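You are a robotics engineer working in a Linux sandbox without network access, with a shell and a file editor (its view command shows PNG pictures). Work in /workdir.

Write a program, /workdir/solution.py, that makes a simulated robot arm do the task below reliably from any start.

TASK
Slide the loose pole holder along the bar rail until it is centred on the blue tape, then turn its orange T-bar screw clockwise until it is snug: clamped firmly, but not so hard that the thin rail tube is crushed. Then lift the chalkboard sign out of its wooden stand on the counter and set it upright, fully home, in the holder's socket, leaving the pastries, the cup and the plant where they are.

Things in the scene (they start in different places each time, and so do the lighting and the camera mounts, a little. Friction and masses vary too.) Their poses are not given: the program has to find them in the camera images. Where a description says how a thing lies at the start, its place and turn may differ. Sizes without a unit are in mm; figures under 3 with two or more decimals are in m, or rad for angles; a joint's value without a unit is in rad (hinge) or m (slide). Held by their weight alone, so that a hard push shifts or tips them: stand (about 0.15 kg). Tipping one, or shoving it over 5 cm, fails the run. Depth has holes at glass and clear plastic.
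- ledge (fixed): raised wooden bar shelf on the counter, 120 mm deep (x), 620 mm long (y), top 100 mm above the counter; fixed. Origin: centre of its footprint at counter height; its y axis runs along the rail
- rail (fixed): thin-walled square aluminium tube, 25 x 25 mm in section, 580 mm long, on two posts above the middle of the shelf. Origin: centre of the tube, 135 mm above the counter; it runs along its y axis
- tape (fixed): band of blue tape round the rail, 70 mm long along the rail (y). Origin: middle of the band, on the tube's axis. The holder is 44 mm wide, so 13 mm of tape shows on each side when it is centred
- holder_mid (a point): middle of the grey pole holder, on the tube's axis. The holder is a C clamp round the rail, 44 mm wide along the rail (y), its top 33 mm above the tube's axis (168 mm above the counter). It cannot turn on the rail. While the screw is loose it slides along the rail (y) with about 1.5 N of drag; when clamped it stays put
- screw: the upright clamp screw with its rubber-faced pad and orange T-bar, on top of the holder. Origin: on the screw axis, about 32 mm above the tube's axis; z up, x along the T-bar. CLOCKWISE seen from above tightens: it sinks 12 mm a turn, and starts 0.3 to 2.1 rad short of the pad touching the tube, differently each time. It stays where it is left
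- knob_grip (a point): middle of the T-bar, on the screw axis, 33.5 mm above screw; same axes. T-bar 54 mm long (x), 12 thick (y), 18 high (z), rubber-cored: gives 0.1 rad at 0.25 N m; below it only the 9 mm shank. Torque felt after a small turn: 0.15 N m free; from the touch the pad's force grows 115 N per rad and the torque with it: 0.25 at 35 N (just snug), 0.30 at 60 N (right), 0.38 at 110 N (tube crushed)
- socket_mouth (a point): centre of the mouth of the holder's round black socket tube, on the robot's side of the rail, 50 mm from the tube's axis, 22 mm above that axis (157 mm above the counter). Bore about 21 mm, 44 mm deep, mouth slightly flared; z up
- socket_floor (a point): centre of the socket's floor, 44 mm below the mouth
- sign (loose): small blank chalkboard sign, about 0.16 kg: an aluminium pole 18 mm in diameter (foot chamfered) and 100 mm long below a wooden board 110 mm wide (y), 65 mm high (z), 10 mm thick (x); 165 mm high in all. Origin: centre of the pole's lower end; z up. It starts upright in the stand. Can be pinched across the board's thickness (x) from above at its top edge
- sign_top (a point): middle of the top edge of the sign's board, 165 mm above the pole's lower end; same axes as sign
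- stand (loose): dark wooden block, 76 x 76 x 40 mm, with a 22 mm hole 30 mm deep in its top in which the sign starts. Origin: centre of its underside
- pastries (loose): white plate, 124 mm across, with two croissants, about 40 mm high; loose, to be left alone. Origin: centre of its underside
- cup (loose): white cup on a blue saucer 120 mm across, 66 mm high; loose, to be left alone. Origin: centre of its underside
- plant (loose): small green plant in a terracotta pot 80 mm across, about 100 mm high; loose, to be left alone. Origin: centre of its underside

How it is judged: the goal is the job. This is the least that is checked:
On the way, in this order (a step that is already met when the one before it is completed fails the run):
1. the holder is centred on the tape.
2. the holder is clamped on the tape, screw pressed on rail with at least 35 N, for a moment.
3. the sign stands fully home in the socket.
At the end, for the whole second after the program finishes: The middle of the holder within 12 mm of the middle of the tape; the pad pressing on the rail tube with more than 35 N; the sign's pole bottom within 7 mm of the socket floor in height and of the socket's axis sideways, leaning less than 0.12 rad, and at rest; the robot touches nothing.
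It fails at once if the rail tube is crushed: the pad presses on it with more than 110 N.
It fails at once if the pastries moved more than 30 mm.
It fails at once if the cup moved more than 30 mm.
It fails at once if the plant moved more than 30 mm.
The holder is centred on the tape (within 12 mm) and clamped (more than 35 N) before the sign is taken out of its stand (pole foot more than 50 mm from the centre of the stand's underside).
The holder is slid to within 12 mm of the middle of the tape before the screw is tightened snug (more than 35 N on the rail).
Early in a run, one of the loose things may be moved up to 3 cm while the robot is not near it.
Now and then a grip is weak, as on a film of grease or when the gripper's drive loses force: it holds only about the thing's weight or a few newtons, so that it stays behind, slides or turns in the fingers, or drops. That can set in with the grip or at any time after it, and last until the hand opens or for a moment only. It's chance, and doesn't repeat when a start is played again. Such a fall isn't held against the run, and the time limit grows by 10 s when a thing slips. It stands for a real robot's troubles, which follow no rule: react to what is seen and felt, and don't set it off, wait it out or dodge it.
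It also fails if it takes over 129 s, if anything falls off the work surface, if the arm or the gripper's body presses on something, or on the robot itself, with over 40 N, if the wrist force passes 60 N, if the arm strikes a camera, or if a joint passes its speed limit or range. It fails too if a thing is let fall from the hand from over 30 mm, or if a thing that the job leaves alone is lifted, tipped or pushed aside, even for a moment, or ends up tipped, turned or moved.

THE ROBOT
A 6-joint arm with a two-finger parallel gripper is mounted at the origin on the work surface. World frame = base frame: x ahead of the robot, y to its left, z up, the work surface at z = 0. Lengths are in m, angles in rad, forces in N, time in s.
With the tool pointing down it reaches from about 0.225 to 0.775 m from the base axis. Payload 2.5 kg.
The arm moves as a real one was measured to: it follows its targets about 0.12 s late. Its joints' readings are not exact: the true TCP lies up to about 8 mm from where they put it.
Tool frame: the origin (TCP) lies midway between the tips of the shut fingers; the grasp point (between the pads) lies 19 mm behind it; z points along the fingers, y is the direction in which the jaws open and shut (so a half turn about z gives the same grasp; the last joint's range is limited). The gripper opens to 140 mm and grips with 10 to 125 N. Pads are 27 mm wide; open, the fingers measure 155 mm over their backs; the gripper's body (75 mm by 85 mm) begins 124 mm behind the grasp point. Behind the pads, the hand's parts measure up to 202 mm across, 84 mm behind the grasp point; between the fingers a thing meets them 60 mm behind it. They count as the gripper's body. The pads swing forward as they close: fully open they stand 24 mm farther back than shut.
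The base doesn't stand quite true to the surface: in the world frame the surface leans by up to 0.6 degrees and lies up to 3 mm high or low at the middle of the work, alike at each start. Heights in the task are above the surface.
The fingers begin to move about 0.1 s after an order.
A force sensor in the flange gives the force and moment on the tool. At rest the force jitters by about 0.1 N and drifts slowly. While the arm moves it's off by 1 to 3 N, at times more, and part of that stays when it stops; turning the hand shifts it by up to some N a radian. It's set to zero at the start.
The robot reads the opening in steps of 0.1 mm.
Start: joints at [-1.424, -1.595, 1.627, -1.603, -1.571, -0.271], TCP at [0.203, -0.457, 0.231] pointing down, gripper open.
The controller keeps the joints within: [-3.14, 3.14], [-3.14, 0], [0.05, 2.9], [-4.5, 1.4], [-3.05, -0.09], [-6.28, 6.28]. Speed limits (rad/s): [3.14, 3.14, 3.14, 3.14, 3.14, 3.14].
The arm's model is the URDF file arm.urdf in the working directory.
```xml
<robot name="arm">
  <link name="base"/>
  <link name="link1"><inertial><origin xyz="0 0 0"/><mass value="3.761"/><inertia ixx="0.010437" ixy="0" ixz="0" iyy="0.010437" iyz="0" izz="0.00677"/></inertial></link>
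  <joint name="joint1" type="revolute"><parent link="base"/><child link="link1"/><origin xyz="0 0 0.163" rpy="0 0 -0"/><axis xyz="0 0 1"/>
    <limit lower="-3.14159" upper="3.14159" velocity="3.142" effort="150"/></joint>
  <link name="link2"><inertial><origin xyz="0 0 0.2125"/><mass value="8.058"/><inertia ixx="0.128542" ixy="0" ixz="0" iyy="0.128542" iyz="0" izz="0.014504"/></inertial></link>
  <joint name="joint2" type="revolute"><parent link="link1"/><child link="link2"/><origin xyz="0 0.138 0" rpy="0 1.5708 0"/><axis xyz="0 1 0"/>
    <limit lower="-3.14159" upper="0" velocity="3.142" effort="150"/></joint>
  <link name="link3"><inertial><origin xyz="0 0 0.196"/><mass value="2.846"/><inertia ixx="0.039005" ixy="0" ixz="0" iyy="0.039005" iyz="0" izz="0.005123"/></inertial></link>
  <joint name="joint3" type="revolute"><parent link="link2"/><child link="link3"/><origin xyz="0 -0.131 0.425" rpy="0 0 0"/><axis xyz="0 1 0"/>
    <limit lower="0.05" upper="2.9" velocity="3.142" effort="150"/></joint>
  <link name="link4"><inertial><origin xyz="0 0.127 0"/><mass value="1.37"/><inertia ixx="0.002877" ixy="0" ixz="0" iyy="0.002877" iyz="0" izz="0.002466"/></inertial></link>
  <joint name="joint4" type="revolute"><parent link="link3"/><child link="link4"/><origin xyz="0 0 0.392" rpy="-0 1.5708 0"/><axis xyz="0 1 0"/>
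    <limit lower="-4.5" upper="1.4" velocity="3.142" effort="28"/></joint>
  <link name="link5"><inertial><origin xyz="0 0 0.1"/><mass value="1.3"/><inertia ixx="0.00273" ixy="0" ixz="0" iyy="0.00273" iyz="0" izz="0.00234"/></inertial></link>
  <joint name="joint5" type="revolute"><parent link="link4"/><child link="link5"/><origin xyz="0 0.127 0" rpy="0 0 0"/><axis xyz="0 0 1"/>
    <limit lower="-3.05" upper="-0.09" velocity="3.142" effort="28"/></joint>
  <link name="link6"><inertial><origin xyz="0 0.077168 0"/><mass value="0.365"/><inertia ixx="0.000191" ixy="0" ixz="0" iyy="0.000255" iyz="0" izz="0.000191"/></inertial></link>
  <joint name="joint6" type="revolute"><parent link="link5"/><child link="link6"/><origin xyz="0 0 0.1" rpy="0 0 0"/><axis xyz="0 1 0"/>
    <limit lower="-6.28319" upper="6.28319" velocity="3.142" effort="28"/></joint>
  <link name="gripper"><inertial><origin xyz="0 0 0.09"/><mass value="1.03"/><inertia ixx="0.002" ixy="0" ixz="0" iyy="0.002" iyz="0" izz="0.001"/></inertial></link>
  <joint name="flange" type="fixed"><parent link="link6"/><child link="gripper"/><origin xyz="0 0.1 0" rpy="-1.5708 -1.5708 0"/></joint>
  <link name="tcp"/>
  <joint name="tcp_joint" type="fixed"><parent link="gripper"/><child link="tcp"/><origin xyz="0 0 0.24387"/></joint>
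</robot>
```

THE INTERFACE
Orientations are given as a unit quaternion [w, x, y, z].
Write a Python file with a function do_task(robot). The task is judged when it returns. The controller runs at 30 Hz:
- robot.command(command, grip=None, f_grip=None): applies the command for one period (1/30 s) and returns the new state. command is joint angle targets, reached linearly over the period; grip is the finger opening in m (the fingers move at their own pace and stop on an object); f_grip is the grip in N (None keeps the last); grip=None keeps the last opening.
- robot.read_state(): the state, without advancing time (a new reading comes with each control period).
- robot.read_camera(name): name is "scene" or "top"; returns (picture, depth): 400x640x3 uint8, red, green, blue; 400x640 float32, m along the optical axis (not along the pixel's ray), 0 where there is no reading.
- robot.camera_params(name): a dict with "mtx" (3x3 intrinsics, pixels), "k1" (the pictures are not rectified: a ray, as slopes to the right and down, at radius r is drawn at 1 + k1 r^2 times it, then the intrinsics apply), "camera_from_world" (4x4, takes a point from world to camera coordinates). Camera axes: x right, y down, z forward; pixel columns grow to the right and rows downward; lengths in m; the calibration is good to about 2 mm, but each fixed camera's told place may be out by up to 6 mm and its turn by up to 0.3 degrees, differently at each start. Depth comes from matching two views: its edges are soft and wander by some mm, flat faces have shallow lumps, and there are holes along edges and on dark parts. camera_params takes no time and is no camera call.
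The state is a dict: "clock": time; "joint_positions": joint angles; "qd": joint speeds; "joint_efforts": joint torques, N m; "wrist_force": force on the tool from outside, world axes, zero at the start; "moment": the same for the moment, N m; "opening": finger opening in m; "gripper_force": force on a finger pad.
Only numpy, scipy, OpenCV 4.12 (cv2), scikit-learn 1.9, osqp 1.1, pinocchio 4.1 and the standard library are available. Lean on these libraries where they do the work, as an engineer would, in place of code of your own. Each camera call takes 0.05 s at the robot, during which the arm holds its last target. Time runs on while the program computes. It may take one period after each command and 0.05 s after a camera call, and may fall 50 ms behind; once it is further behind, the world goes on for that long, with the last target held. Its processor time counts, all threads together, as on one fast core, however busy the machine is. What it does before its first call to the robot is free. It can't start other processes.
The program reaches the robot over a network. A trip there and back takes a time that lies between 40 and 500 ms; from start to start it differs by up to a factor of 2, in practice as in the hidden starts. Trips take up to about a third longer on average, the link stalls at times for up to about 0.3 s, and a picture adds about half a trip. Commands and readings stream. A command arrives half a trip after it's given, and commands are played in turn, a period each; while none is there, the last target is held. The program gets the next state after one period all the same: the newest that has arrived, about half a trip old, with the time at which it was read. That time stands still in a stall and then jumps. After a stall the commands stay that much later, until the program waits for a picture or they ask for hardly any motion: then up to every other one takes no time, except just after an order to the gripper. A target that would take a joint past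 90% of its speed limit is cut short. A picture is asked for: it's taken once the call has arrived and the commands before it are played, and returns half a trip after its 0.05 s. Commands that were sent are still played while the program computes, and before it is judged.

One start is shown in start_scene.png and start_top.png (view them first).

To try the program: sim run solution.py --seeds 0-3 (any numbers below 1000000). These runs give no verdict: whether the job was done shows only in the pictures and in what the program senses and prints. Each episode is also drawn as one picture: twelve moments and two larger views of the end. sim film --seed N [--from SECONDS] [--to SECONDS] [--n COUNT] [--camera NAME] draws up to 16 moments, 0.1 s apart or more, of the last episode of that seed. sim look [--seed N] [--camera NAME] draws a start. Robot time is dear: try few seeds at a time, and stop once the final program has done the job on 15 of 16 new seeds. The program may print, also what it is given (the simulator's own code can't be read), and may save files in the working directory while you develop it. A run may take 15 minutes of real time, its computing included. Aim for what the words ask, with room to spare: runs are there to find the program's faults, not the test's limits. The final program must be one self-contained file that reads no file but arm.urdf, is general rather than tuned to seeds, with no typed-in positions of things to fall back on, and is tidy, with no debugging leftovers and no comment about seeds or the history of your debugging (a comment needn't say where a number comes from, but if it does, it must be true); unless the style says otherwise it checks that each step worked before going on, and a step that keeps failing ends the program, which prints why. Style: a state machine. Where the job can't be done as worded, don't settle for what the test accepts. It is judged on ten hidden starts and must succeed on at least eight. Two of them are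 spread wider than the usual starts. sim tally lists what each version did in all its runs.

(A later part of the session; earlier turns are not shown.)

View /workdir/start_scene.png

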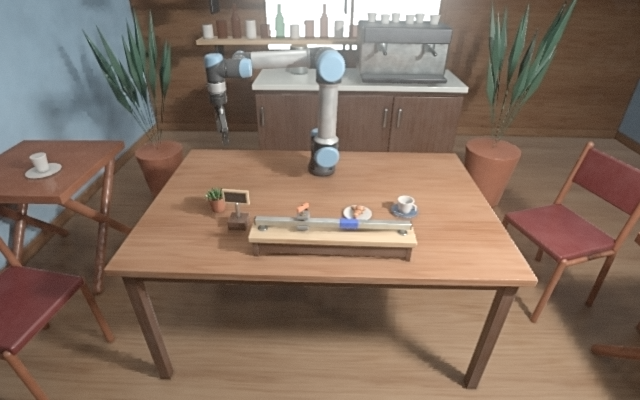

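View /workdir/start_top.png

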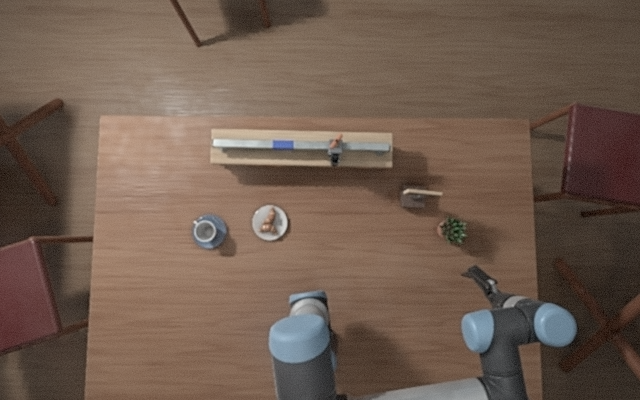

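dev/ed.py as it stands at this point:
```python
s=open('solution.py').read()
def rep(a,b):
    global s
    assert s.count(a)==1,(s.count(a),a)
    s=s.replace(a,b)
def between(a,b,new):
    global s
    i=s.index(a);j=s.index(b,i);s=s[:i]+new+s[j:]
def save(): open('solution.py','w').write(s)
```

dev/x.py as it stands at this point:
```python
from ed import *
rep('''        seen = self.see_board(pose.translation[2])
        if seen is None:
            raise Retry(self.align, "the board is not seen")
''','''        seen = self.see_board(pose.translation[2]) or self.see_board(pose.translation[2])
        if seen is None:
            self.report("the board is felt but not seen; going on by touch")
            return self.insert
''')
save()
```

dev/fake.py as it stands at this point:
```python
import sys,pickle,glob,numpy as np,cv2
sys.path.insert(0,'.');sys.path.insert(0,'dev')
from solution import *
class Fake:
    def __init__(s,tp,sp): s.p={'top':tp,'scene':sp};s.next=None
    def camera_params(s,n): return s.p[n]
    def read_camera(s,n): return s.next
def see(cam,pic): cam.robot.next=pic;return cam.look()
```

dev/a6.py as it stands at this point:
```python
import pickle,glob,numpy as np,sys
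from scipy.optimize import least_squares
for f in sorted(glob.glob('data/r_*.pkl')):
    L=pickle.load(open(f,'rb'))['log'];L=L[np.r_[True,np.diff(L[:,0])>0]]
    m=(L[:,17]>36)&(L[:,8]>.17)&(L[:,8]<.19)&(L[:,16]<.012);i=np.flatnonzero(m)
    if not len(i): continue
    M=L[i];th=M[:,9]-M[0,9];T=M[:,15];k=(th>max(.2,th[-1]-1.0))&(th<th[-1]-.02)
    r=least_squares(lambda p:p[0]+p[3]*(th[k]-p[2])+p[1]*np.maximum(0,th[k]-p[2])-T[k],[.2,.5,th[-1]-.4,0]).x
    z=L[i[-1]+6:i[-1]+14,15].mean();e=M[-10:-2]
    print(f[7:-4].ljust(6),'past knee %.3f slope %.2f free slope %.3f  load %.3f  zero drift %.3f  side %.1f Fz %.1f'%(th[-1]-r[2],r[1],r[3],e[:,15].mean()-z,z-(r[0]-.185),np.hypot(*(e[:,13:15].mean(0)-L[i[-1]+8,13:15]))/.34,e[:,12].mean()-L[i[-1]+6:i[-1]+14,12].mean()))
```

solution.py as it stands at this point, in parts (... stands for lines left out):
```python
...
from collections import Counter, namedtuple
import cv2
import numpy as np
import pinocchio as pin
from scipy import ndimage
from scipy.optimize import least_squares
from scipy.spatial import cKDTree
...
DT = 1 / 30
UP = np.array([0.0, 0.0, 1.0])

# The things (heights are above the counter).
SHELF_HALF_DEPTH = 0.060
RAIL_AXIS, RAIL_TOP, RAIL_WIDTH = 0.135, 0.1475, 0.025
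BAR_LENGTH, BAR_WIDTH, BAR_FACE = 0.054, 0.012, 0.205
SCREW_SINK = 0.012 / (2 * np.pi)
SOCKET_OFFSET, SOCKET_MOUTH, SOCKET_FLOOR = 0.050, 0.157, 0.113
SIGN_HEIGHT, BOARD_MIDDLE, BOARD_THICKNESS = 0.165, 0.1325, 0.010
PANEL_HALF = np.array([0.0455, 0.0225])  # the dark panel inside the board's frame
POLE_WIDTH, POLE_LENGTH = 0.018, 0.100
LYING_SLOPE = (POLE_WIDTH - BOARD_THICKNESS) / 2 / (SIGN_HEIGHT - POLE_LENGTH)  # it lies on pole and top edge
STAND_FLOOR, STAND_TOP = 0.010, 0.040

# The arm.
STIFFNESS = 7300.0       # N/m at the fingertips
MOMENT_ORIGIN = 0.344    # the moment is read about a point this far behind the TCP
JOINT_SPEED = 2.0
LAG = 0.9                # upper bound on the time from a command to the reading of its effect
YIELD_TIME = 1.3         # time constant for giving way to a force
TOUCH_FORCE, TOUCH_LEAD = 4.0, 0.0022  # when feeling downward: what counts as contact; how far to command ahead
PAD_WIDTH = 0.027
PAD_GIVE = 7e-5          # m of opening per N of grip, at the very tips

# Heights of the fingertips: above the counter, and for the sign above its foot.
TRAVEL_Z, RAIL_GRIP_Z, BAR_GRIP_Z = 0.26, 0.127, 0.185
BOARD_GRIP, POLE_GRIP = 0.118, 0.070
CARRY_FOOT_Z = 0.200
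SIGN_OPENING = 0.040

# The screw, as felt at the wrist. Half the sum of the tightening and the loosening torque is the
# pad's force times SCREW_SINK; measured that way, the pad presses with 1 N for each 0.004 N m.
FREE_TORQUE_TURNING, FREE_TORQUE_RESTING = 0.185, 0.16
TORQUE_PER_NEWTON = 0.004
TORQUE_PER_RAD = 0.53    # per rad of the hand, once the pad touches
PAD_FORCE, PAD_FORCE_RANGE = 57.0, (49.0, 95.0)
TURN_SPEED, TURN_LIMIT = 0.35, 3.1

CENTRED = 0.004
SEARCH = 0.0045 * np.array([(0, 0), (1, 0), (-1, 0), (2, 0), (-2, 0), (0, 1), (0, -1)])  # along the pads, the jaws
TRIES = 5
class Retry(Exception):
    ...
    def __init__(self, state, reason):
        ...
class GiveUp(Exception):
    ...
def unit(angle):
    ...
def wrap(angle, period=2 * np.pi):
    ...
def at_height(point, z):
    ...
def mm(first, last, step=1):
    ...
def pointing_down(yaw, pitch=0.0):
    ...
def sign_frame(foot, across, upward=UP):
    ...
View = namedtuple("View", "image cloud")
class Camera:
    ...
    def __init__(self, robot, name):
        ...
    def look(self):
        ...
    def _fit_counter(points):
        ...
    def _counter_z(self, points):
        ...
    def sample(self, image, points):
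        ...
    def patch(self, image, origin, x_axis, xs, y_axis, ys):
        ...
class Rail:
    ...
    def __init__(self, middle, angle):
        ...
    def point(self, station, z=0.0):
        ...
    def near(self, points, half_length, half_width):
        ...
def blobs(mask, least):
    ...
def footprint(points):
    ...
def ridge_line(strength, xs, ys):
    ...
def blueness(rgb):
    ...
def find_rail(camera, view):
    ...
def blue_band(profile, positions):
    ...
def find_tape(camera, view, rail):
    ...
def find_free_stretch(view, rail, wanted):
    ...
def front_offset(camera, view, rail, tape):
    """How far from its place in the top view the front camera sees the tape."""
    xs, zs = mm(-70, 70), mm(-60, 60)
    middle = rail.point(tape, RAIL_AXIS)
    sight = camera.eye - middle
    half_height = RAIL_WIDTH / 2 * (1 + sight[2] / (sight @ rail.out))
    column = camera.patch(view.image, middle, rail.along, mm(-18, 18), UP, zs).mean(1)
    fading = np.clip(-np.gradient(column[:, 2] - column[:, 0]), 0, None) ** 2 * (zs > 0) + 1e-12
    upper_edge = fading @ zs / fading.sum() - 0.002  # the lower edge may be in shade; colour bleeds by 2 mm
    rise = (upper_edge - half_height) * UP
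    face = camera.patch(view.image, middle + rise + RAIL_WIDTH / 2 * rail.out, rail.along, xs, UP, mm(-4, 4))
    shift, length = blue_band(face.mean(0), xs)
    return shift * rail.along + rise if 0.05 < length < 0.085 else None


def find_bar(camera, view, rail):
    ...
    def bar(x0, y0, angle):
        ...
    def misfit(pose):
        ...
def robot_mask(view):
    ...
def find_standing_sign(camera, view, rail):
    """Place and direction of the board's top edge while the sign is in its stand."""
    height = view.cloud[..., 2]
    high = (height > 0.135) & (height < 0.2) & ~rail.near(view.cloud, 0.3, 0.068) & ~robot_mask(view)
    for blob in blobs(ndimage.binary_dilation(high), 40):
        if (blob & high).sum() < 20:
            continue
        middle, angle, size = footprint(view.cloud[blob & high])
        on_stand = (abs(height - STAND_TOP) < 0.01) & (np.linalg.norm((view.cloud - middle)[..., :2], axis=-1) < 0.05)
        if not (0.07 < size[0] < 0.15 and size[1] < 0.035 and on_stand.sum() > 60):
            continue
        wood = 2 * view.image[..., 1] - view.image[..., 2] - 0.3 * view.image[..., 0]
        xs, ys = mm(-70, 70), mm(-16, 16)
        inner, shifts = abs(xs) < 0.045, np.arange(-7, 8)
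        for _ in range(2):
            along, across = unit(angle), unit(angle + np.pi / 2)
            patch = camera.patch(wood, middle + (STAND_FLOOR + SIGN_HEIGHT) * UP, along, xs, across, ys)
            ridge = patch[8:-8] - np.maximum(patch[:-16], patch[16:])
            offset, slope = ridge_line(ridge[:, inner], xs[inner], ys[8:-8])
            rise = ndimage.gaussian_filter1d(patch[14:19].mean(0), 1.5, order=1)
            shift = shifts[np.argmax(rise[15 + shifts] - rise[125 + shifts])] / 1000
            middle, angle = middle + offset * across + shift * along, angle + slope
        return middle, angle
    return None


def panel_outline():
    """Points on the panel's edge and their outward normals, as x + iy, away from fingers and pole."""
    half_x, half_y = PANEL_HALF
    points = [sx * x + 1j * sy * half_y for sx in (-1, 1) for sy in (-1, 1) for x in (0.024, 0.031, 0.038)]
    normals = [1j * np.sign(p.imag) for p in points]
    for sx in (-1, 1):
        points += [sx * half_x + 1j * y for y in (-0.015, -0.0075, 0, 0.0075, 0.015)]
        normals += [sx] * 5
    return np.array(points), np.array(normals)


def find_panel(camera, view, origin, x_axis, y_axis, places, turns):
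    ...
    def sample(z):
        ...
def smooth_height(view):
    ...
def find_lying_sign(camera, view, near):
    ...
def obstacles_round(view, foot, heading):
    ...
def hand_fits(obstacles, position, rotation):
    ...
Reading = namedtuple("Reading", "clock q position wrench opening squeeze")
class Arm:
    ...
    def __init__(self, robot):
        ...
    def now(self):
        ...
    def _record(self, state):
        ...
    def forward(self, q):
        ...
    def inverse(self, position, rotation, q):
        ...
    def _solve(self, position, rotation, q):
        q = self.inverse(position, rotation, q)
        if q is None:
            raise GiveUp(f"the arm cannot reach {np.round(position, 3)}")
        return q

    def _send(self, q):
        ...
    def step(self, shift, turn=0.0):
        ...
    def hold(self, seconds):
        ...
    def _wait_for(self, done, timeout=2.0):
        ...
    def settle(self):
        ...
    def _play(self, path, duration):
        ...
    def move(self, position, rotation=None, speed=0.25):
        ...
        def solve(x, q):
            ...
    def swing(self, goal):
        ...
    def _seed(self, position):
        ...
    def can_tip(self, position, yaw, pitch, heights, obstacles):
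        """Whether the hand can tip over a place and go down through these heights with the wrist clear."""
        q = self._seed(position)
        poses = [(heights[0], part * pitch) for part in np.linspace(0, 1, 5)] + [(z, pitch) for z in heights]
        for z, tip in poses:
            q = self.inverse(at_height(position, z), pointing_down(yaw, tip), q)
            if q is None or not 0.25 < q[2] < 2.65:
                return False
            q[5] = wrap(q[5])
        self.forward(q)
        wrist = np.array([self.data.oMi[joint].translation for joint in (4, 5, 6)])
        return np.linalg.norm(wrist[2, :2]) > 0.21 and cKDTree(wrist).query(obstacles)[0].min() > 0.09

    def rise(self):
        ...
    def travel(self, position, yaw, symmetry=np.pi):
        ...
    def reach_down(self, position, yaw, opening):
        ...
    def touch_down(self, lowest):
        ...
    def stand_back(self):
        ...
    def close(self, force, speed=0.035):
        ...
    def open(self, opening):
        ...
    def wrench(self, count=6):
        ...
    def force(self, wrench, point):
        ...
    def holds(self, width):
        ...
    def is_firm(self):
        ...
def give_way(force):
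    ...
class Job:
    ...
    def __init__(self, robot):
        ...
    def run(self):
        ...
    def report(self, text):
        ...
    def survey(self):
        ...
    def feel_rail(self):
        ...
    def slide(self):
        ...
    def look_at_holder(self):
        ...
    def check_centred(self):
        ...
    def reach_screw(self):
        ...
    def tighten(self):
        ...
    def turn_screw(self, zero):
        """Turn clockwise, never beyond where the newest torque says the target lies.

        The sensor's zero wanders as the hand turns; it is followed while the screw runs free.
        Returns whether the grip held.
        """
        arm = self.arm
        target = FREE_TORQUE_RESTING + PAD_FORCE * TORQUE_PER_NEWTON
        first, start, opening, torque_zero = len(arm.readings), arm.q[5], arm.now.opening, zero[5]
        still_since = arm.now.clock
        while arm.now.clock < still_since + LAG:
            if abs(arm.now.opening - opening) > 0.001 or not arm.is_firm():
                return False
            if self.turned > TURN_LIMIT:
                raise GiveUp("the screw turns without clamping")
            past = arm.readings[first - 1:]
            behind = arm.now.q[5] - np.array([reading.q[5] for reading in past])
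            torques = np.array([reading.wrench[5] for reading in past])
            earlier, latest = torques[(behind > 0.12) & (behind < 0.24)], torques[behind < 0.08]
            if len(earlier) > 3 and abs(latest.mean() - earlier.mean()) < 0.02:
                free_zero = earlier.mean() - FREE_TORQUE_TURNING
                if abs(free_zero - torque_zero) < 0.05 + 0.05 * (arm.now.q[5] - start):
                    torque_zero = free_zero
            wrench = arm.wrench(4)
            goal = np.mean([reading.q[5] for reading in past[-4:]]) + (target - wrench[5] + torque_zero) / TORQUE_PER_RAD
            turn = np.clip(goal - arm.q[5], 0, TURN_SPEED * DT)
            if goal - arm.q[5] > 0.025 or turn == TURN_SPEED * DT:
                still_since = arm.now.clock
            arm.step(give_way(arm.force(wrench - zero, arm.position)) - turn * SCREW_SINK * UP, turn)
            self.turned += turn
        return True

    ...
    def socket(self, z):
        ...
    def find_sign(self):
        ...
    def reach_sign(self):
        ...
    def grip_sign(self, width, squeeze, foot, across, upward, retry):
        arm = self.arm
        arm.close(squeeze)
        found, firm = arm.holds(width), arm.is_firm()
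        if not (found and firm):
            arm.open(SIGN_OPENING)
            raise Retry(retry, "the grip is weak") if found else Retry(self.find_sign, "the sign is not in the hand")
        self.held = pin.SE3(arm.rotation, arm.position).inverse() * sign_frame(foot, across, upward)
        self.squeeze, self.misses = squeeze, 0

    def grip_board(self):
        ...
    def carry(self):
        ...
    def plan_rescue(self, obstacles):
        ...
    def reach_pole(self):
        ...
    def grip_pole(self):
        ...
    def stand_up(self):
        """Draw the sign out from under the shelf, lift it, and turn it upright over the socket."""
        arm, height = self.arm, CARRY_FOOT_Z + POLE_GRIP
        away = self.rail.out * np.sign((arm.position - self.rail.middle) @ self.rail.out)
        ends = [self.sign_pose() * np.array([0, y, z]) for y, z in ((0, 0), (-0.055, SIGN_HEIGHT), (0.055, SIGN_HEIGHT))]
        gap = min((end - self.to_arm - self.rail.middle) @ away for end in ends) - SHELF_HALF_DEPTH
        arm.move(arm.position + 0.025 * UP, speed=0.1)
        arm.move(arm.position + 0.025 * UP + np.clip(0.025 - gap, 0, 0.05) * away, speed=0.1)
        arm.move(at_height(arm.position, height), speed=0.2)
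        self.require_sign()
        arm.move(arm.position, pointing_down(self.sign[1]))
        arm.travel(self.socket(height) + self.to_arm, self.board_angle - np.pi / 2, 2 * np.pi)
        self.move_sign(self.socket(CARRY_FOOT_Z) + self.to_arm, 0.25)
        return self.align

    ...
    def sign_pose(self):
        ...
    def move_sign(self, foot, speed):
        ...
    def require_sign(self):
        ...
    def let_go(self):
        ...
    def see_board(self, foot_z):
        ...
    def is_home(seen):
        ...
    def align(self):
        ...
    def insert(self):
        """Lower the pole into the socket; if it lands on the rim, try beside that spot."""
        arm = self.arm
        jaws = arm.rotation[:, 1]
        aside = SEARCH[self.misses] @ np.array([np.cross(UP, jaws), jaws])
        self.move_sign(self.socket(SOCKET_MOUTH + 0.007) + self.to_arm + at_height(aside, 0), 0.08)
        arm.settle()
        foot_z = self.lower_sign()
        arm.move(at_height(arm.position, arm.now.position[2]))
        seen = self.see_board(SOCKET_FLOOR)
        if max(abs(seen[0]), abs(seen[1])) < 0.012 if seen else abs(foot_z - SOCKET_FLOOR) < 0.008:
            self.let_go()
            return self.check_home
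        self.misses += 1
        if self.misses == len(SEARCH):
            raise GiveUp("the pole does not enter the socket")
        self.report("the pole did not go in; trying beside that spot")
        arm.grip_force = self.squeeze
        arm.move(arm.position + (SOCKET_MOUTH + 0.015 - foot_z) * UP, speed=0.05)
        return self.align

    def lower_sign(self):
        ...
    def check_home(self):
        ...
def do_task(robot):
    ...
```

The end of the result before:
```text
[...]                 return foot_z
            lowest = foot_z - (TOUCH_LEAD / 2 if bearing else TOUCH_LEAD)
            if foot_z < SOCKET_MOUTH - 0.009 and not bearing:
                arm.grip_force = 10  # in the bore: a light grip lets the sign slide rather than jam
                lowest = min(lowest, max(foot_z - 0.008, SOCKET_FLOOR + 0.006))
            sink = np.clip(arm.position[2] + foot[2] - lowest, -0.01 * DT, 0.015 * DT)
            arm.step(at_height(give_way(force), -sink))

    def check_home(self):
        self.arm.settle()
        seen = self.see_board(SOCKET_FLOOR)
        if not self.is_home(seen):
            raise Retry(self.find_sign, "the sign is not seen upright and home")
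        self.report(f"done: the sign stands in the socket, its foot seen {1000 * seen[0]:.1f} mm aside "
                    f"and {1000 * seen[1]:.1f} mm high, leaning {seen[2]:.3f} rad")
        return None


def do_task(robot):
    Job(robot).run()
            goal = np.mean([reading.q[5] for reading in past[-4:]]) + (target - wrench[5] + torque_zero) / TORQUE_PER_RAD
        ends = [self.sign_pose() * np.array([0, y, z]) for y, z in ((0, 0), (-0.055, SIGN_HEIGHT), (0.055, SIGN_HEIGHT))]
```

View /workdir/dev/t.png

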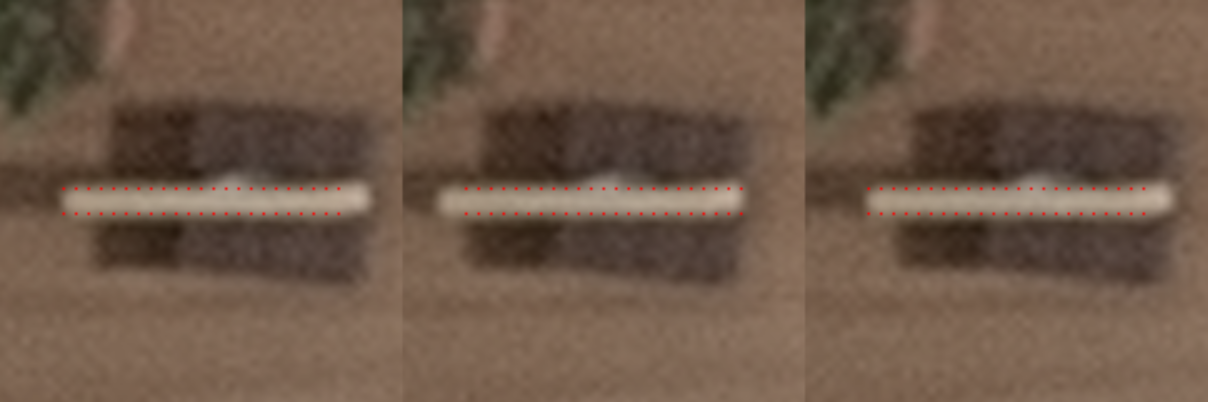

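```bash
cd /workdir; cat > dev/x.py <<'E'
from ed import *
between("        wood = 2 * view.image","def panel_outline",'''        return fit_top_edge(camera, view, middle, angle)
    return None


def fit_top_edge(camera, view, middle, angle):
    """Refine the place and direction of the board's top edge from its pale wood."""
    if (camera.eye - middle) @ unit(angle) < 0:
        angle += np.pi
    wood = 2 * view.image[..., 1] - view.image[..., 2] - 0.3 * view.image[..., 0]
    xs, ys, shifts = mm(-100, 100), mm(-16, 16), mm(-7, 7)
    inner = abs(xs) < 0.045
    for _ in range(2):
        along, across = unit(angle), unit(angle + np.pi / 2)
        edge = at_height(middle, STAND_FLOOR + SIGN_HEIGHT)
        patch = camera.patch(wood, edge, along, xs, across, ys)
        ridge = patch[8:-8] - np.maximum(patch[:-16], patch[16:])
        offset, slope = ridge_line(ridge[:, inner], xs[inner], ys[8:-8])
        # The end toward the camera is drawn longer by the board's end face, if that is lit.
        sight = camera.eye - edge - BOARD_WIDTH / 2 * along
        end_face = BOARD_HEIGHT * max(0, sight @ along) / (sight[2] + BOARD_HEIGHT)
        rise = ndimage.gaussian_filter1d(patch[14:19].mean(0), 1.5, order=1)
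        far, near, beyond = (np.interp(shifts + end, xs, rise)
                             for end in (-BOARD_WIDTH / 2, BOARD_WIDTH / 2, BOARD_WIDTH / 2 + end_face))
        shift = shifts[np.argmax(far - np.minimum(near, beyond))]
        middle, angle = middle + offset * across + shift * along, angle + slope
    return middle, angle


''')
rep("SIGN_HEIGHT, BOARD_MIDDLE, BOARD_THICKNESS = 0.165, 0.1325, 0.010\n","SIGN_HEIGHT, BOARD_MIDDLE = 0.165, 0.1325\nBOARD_WIDTH, BOARD_HEIGHT, BOARD_THICKNESS = 0.110, 0.065, 0.010\n")
rep("/ (SIGN_HEIGHT - POLE_LENGTH)  # it lies on pole and top edge","/ BOARD_HEIGHT  # a fallen sign rests on its pole and top edge")
rep("  # the lower edge may be in shade; colour bleeds by 2 mm","  # it reads 2 mm high, but unlike the lower is never shaded")
rep('''        ends = [self.sign_pose() * np.array([0, y, z]) for y, z in ((0, 0), (-0.055, SIGN_HEIGHT), (0.055, SIGN_HEIGHT))]
''','''        ends = [self.sign_pose() * np.array([0, side * BOARD_WIDTH / 2, abs(side) * SIGN_HEIGHT])
                for side in (-1, 0, 1)]
''')
rep('''            goal = np.mean([reading.q[5] for reading in past[-4:]]) + (target - wrench[5] + torque_zero) / TORQUE_PER_RAD
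''','''            felt_at = np.mean([reading.q[5] for reading in past[-4:]])
            goal = felt_at + (target - (wrench[5] - torque_zero)) / TORQUE_PER_RAD
''')
rep("if goal - arm.q[5] > 0.025 or turn == TURN_SPEED * DT:","if goal - arm.q[5] >= TURN_SPEED * DT:")
rep('''        if max(abs(seen[0]), abs(seen[1])) < 0.012 if seen else abs(foot_z - SOCKET_FLOOR) < 0.008:
''','''        went_in = max(abs(seen[0]), abs(seen[1])) < 0.012 if seen else abs(foot_z - SOCKET_FLOOR) < 0.008
        if went_in:
''')
rep('''            raise Retry(retry, "the grip is weak") if found else Retry(self.find_sign, "the sign is not in the hand")
''','''            if found:
                raise Retry(retry, "the grip is weak")
            raise Retry(self.find_sign, "the sign is not in the hand")
''')
rep('''TOUCH_FORCE, TOUCH_LEAD = 4.0, 0.0022  # when feeling downward: what counts as contact; how far to command ahead
''','''TOUCH_FORCE = 4.0        # what counts as contact when feeling downward
TOUCH_LEAD = 0.0022      # how far the command may run ahead of the reading meanwhile
''')
rep('''self.inverse''' if False else "# pad's force times SCREW_SINK; measured that way, the pad presses with 1 N for each 0.004 N m.\n","# pad's force times SCREW_SINK; measured that way, each N on the pad adds 0.004 N m. That is about\n# twice what the task's torque table gives, and agrees with its 115 N for each rad turned.\n")
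save()
E
python3 dev/x.py; awk 'length>120' solution.py; python3 - <<'E'
import sys;sys.path.insert(0,'dev')
from fake import *
R=[]
for f in sorted(glob.glob('data/r_*.pkl')):
    d=pickle.load(open(f,'rb'));T=Camera(Fake(d['top'],d['scene']),'top');tp=[p[2] for p in d['pics'] if p[0]=='top'];rail=find_rail(T,see(T,tp[0]));S=[]
    for p in tp[:3]: v=see(T,p);s=find_standing_sign(T,v,rail);S.append(s[0])
    print(round(1e3*np.ptp(S,axis=0).max(),1),end=' ')
    q=T.patch(v.image,s[0]+UP*.175,unit(s[1]),mm(-80,80),unit(s[1]+np.pi/2),mm(-30,30));q[25:36:10,25:136:5]=(255,0,0);R.append(q)
cv2.imwrite('dev/t.png',cv2.resize(np.vstack([np.hstack(R[i:i+4]) for i in range(0,20,4)])[...,::-1].clip(0,255).astype(np.uint8),None,fx=2.5,fy=2.5))
E
```

View /workdir/dev/t.png

```text
0.6 0.4 0.6 0.5 0.3 0.1 0.7 0.5 0.7 1.4 0.7 0.7 0.6 0.5 0.9 1.0 1.3 1.4 0.8 0.2
```

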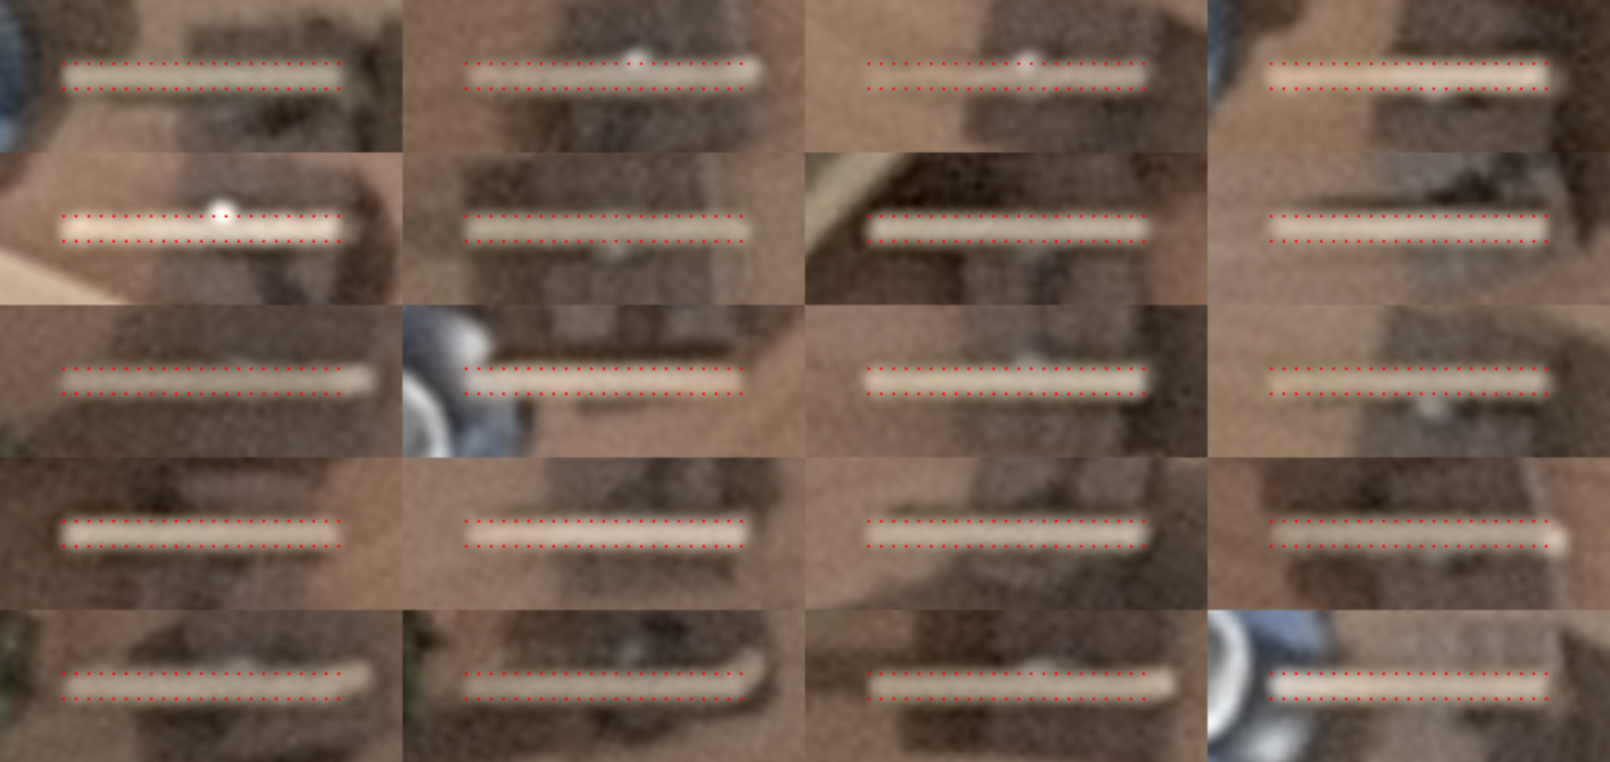

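```bash
cd /workdir; sed -i 's/and agrees with its 115 N for each rad turned/and close to its 115 N for each rad turned/' solution.py; sim run solution.py --seeds 100-107 | grep -v "printed"
```

```text
seed 100: ran (63.23 s, 0.07 s of it while the program computed)
  peaks (forces smoothed over 0.04 s; joint_speed as a share of its limit): {'wrist_N': 22.9, 'joint_speed': 0.63}
     21.1 s  holder centred, -0.9 mm off
     33.4 s  clamped after 1.79 rad: 0.367 N m, about 52 N
     46.2 s  foot seen 3.9 mm aside, 1.0 mm high, lean 0.029
     61.0 s  done: the sign stands in the socket, its foot seen -1.0 mm aside and 0.2 mm high, leaning -0.011 rad
seed 101: ran (55.54 s, 0.07 s of it while the program computed)
  peaks (forces smoothed over 0.04 s; joint_speed as a share of its limit): {'wrist_N': 22.08, 'joint_speed': 0.62}
     20.1 s  holder centred, -1.5 mm off
     30.2 s  clamped after 1.26 rad: 0.359 N m, about 50 N
     41.2 s  foot seen 5.0 mm aside, -0.1 mm high, lean 0.026
     53.5 s  done: the sign stands in the socket, its foot seen -2.2 mm aside and -2.0 mm high, leaning -0.017 rad
seed 102: ran (63.23 s, 0.05 s of it while the program computed)
  peaks (forces smoothed over 0.04 s; joint_speed as a share of its limit): {'wrist_N': 24.07, 'joint_speed': 0.63}
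     22.3 s  holder centred, -1.0 mm off
     34.2 s  clamped after 1.72 rad: 0.393 N m, about 58 N
     46.0 s  foot seen 3.3 mm aside, -1.5 mm high, lean 0.027
     61.0 s  done: the sign stands in the socket, its foot seen 2.2 mm aside and -1.1 mm high, leaning 0.015 rad
seed 103: ran (62.53 s, 0.05 s of it while the program computed)
  peaks (forces smoothed over 0.04 s; joint_speed as a share of its limit): {'wrist_N': 22.58, 'joint_speed': 0.63}
     21.8 s  holder centred, -2.6 mm off
     32.7 s  clamped after 1.55 rad: 0.367 N m, about 52 N
     40.5 s  grip_board: the grip is weak; going to grip_board
     48.0 s  foot seen 0.1 mm aside, 1.2 mm high, lean -0.002
     60.5 s  done: the sign stands in the socket, its foot seen -2.4 mm aside and -2.6 mm high, leaning -0.024 rad
seed 104: ran (63.07 s, 0.06 s of it while the program computed)
  peaks (forces smoothed over 0.04 s; joint_speed as a share of its limit): {'wrist_N': 11.87, 'joint_speed': 0.62}
     21.6 s  holder centred, 0.4 mm off
     33.0 s  clamped after 1.53 rad: 0.381 N m, about 55 N
     46.2 s  foot seen 4.5 mm aside, 0.8 mm high, lean 0.003
     60.8 s  done: the sign stands in the socket, its foot seen -1.1 mm aside and -3.4 mm high, leaning -0.010 rad
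seed 105: ran (55.75 s, 0.05 s of it while the program computed)
  peaks (forces smoothed over 0.04 s; joint_speed as a share of its limit): {'wrist_N': 25.2, 'joint_speed': 0.62}
     19.9 s  holder centred, -2.4 mm off
     29.9 s  clamped after 1.25 rad: 0.380 N m, about 55 N
     41.4 s  foot seen 5.0 mm aside, -2.8 mm high, lean 0.004
     53.8 s  done: the sign stands in the socket, its foot seen 0.9 mm aside and -4.4 mm high, leaning 0.002 rad
seed 106: ran (64.86 s, 0.07 s of it while the program computed)
  peaks (forces smoothed over 0.04 s; joint_speed as a share of its limit): {'wrist_N': 23.47, 'joint_speed': 0.62}
     21.8 s  holder centred, -0.2 mm off
     35.4 s  clamped after 2.35 rad: 0.423 N m, about 66 N
     47.7 s  foot seen 2.0 mm aside, 2.7 mm high, lean 0.008
     62.6 s  done: the sign stands in the socket, its foot seen -0.4 mm aside and -1.0 mm high, leaning -0.009 rad
seed 107: ran (62.99 s, 0.07 s of it while the program computed)
  peaks (forces smoothed over 0.04 s; joint_speed as a share of its limit): {'wrist_N': 23.25, 'joint_speed': 0.63}
     21.2 s  holder centred, 0.7 mm off
     33.8 s  clamped after 2.04 rad: 0.365 N m, about 51 N
     46.5 s  foot seen 0.2 mm aside, -1.2 mm high, lean 0.001
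     60.9 s  done: the sign stands in the socket, its foot seen 0.6 mm aside and -2.9 mm high, leaning 0.012 rad
seed 100 drawn, picture: /workdir/pics/film_54_100.png
seed 101 drawn, picture: /workdir/pics/film_54_101.png
seed 102 drawn, picture: /workdir/pics/film_54_102.png
seed 103 drawn, picture: /workdir/pics/film_54_103.png
seed 104 drawn, picture: /workdir/pics/film_54_104.png
seed 105 drawn, picture: /workdir/pics/film_54_105.png
seed 106 drawn, picture: /workdir/pics/film_54_106.png
seed 107 drawn, picture: /workdir/pics/film_54_107.png
8 run
```

```bash
cd /workdir; sim run solution.py --seeds 108-115 | grep -v "printed\|drawn"; sim tally | tail -3; python3 - <<'E'
import cv2,glob,numpy as np
I=[]
for s in range(100,116):
    im=cv2.imread(glob.glob('pics/film_*_%d.png'%s)[0])[675:]
    I.append(cv2.resize(im[150:300,770:1030],None,fx=1.8,fy=1.8,interpolation=cv2.INTER_CUBIC))
cv2.imwrite('dev/t.png',np.vstack([np.hstack(I[k:k+4]) for k in range(0,16,4)]))
E
```

View /workdir/dev/t.png

```text
seed 108: ran (59.91 s, 0.06 s of it while the program computed)
  peaks (forces smoothed over 0.04 s; joint_speed as a share of its limit): {'wrist_N': 21.86, 'joint_speed': 0.63}
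     20.5 s  holder centred, -0.2 mm off
     31.8 s  clamped after 1.69 rad: 0.392 N m, about 58 N
     44.2 s  foot seen 1.3 mm aside, 2.1 mm high, lean -0.006
     57.8 s  done: the sign stands in the socket, its foot seen 2.1 mm aside and -2.8 mm high, leaning 0.024 rad
seed 109: ran (56.35 s, 0.06 s of it while the program computed)
  peaks (forces smoothed over 0.04 s; joint_speed as a share of its limit): {'wrist_N': 17.43, 'joint_speed': 0.62}
     18.9 s  holder centred, -0.1 mm off
     30.8 s  clamped after 1.90 rad: 0.376 N m, about 54 N
     42.6 s  foot seen -3.1 mm aside, 3.1 mm high, lean 0.003
     54.4 s  done: the sign stands in the socket, its foot seen -3.0 mm aside and -0.7 mm high, leaning -0.015 rad
seed 110: ran (64.97 s, 0.07 s of it while the program computed)
  peaks (forces smoothed over 0.04 s; joint_speed as a share of its limit): {'wrist_N': 21.73, 'joint_speed': 0.62}
     20.8 s  holder centred, -0.5 mm off
     34.2 s  clamped after 2.21 rad: 0.372 N m, about 53 N
     47.9 s  foot seen 0.5 mm aside, 1.9 mm high, lean 0.010
     62.7 s  done: the sign stands in the socket, its foot seen -1.1 mm aside and 0.2 mm high, leaning -0.001 rad
seed 111: ran (57.66 s, 0.06 s of it while the program computed)
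  peaks (forces smoothed over 0.04 s; joint_speed as a share of its limit): {'wrist_N': 23.75, 'joint_speed': 0.61}
     20.1 s  holder centred, 1.9 mm off
     30.3 s  clamped after 1.33 rad: 0.384 N m, about 56 N
     42.4 s  foot seen -0.4 mm aside, -1.4 mm high, lean -0.003
     55.6 s  done: the sign stands in the socket, its foot seen -1.2 mm aside and -2.1 mm high, leaning 0.003 rad
seed 112: ran (58.69 s, 0.05 s of it while the program computed)
  peaks (forces smoothed over 0.04 s; joint_speed as a share of its limit): {'wrist_N': 22.18, 'joint_speed': 0.63}
     20.9 s  holder centred, -2.7 mm off
     31.0 s  clamped after 1.21 rad: 0.407 N m, about 62 N
     43.1 s  foot seen 3.4 mm aside, 2.0 mm high, lean 0.010
     56.5 s  done: the sign stands in the socket, its foot seen 1.3 mm aside and -1.1 mm high, leaning 0.010 rad
seed 113: ran (59.32 s, 0.05 s of it while the program computed)
  peaks (forces smoothed over 0.04 s; joint_speed as a share of its limit): {'wrist_N': 24.32, 'joint_speed': 0.62}
     19.0 s  holder centred, -0.5 mm off
     29.9 s  tighten: the pad presses with only about 21 N; going to tighten
     34.2 s  clamped after 1.65 rad: 0.400 N m, about 60 N
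     44.7 s  foot seen -1.4 mm aside, -2.6 mm high, lean -0.004
     57.4 s  done: the sign stands in the socket, its foot seen 1.3 mm aside and -3.0 mm high, leaning 0.006 rad
seed 114: ran (64.78 s, 0.05 s of it while the program computed)
  peaks (forces smoothed over 0.04 s; joint_speed as a share of its limit): {'wrist_N': 21.68, 'joint_speed': 0.62}
     22.7 s  holder centred, -1.2 mm off
     36.5 s  clamped after 2.34 rad: 0.399 N m, about 60 N
     48.2 s  foot seen 0.1 mm aside, 2.5 mm high, lean 0.006
     62.5 s  done: the sign stands in the socket, its foot seen -0.9 mm aside and -1.0 mm high, leaning -0.005 rad
seed 115: ran (60.49 s, 0.06 s of it while the program computed)
  peaks (forces smoothed over 0.04 s; joint_speed as a share of its limit): {'wrist_N': 22.61, 'joint_speed': 0.62}
     20.8 s  holder centred, -0.2 mm off
     32.9 s  clamped after 2.02 rad: 0.381 N m, about 55 N
     45.4 s  foot seen 0.1 mm aside, -1.1 mm high, lean -0.005
     58.4 s  done: the sign stands in the socket, its foot seen -0.2 mm aside and -3.0 mm high, leaning -0.005 rad
8 run
version 13, dev/run.py: 2 runs, on seeds 30-31; peak wrist force 24 N, highest fall 6 mm, largest shift of a thing to be left alone 0 mm
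version 14, dev/run.py: 2 runs, on seeds 23-24; peak wrist force 36 N, highest fall 142 mm, largest shift of a thing to be left alone 8 mm
version 15, solution.py as it stands: 16 runs, on seeds 100-115; peak wrist force 25 N, highest fall 0 mm, largest shift of a thing to be left alone 1 mm
```

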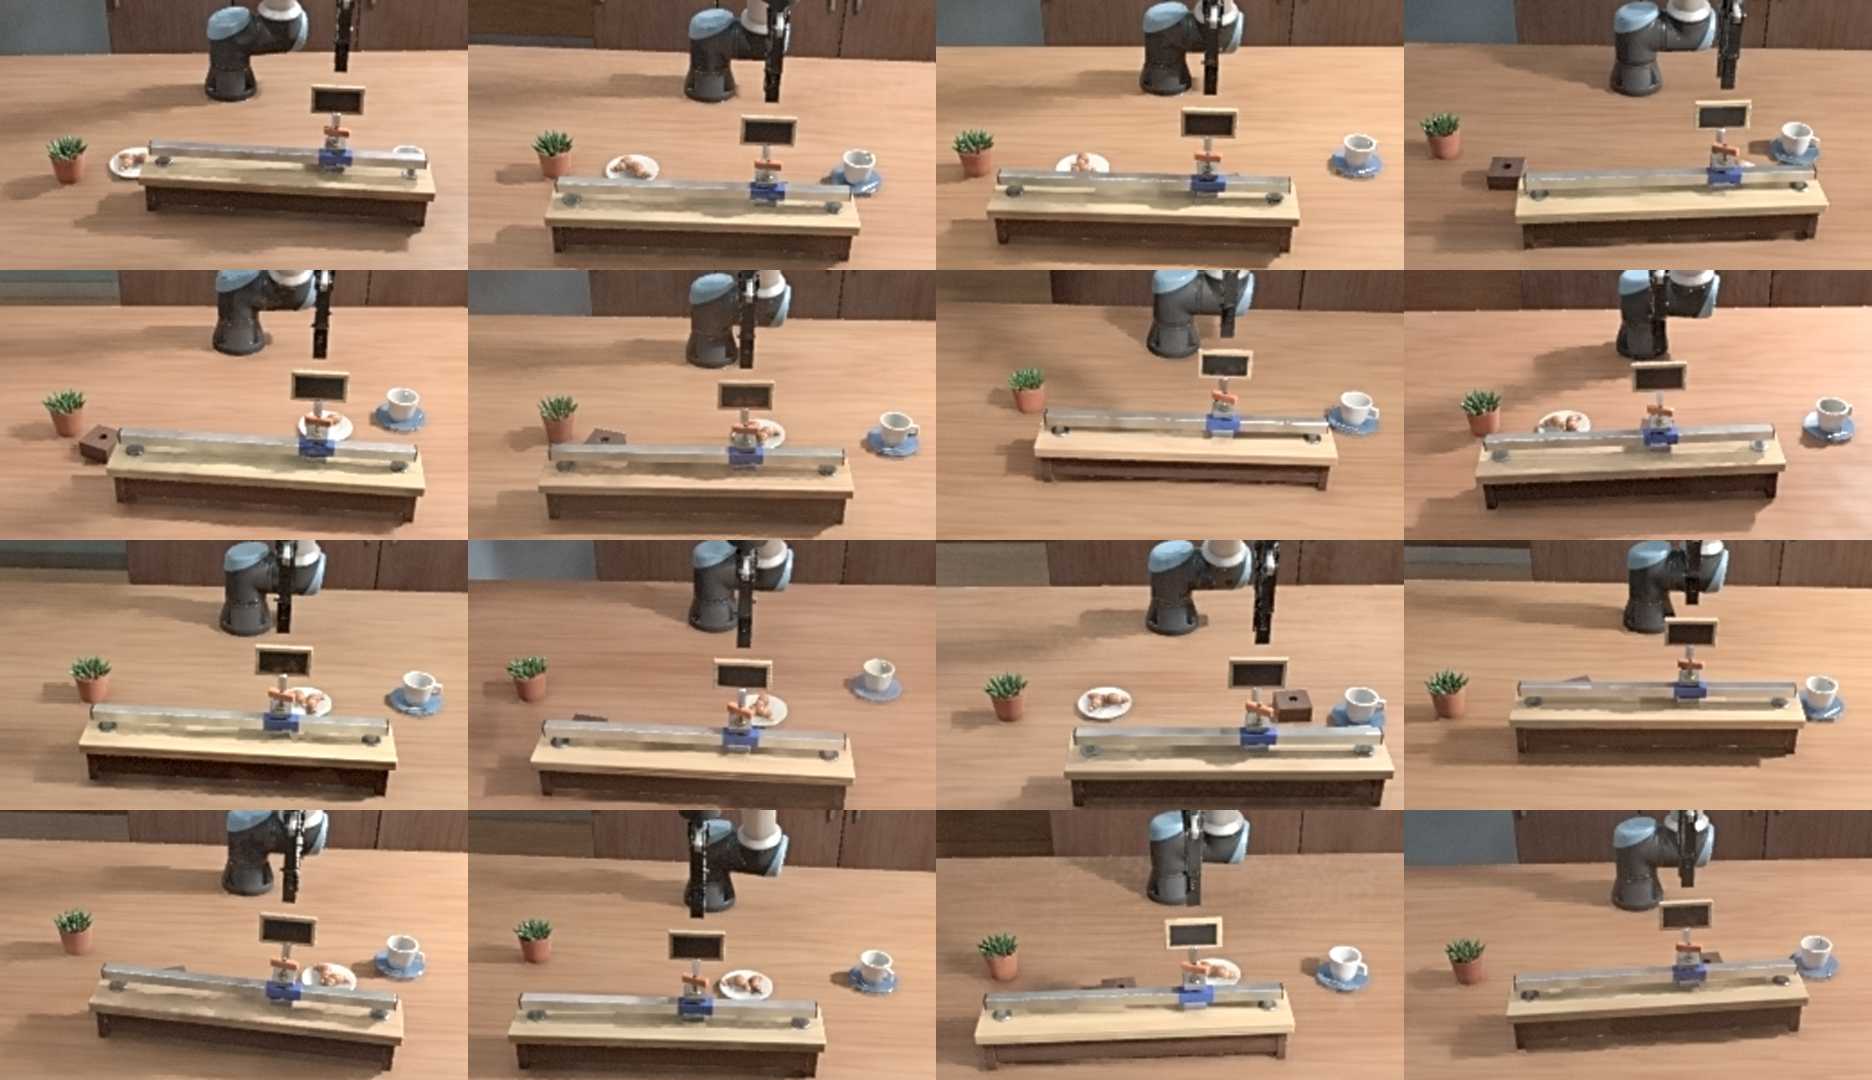

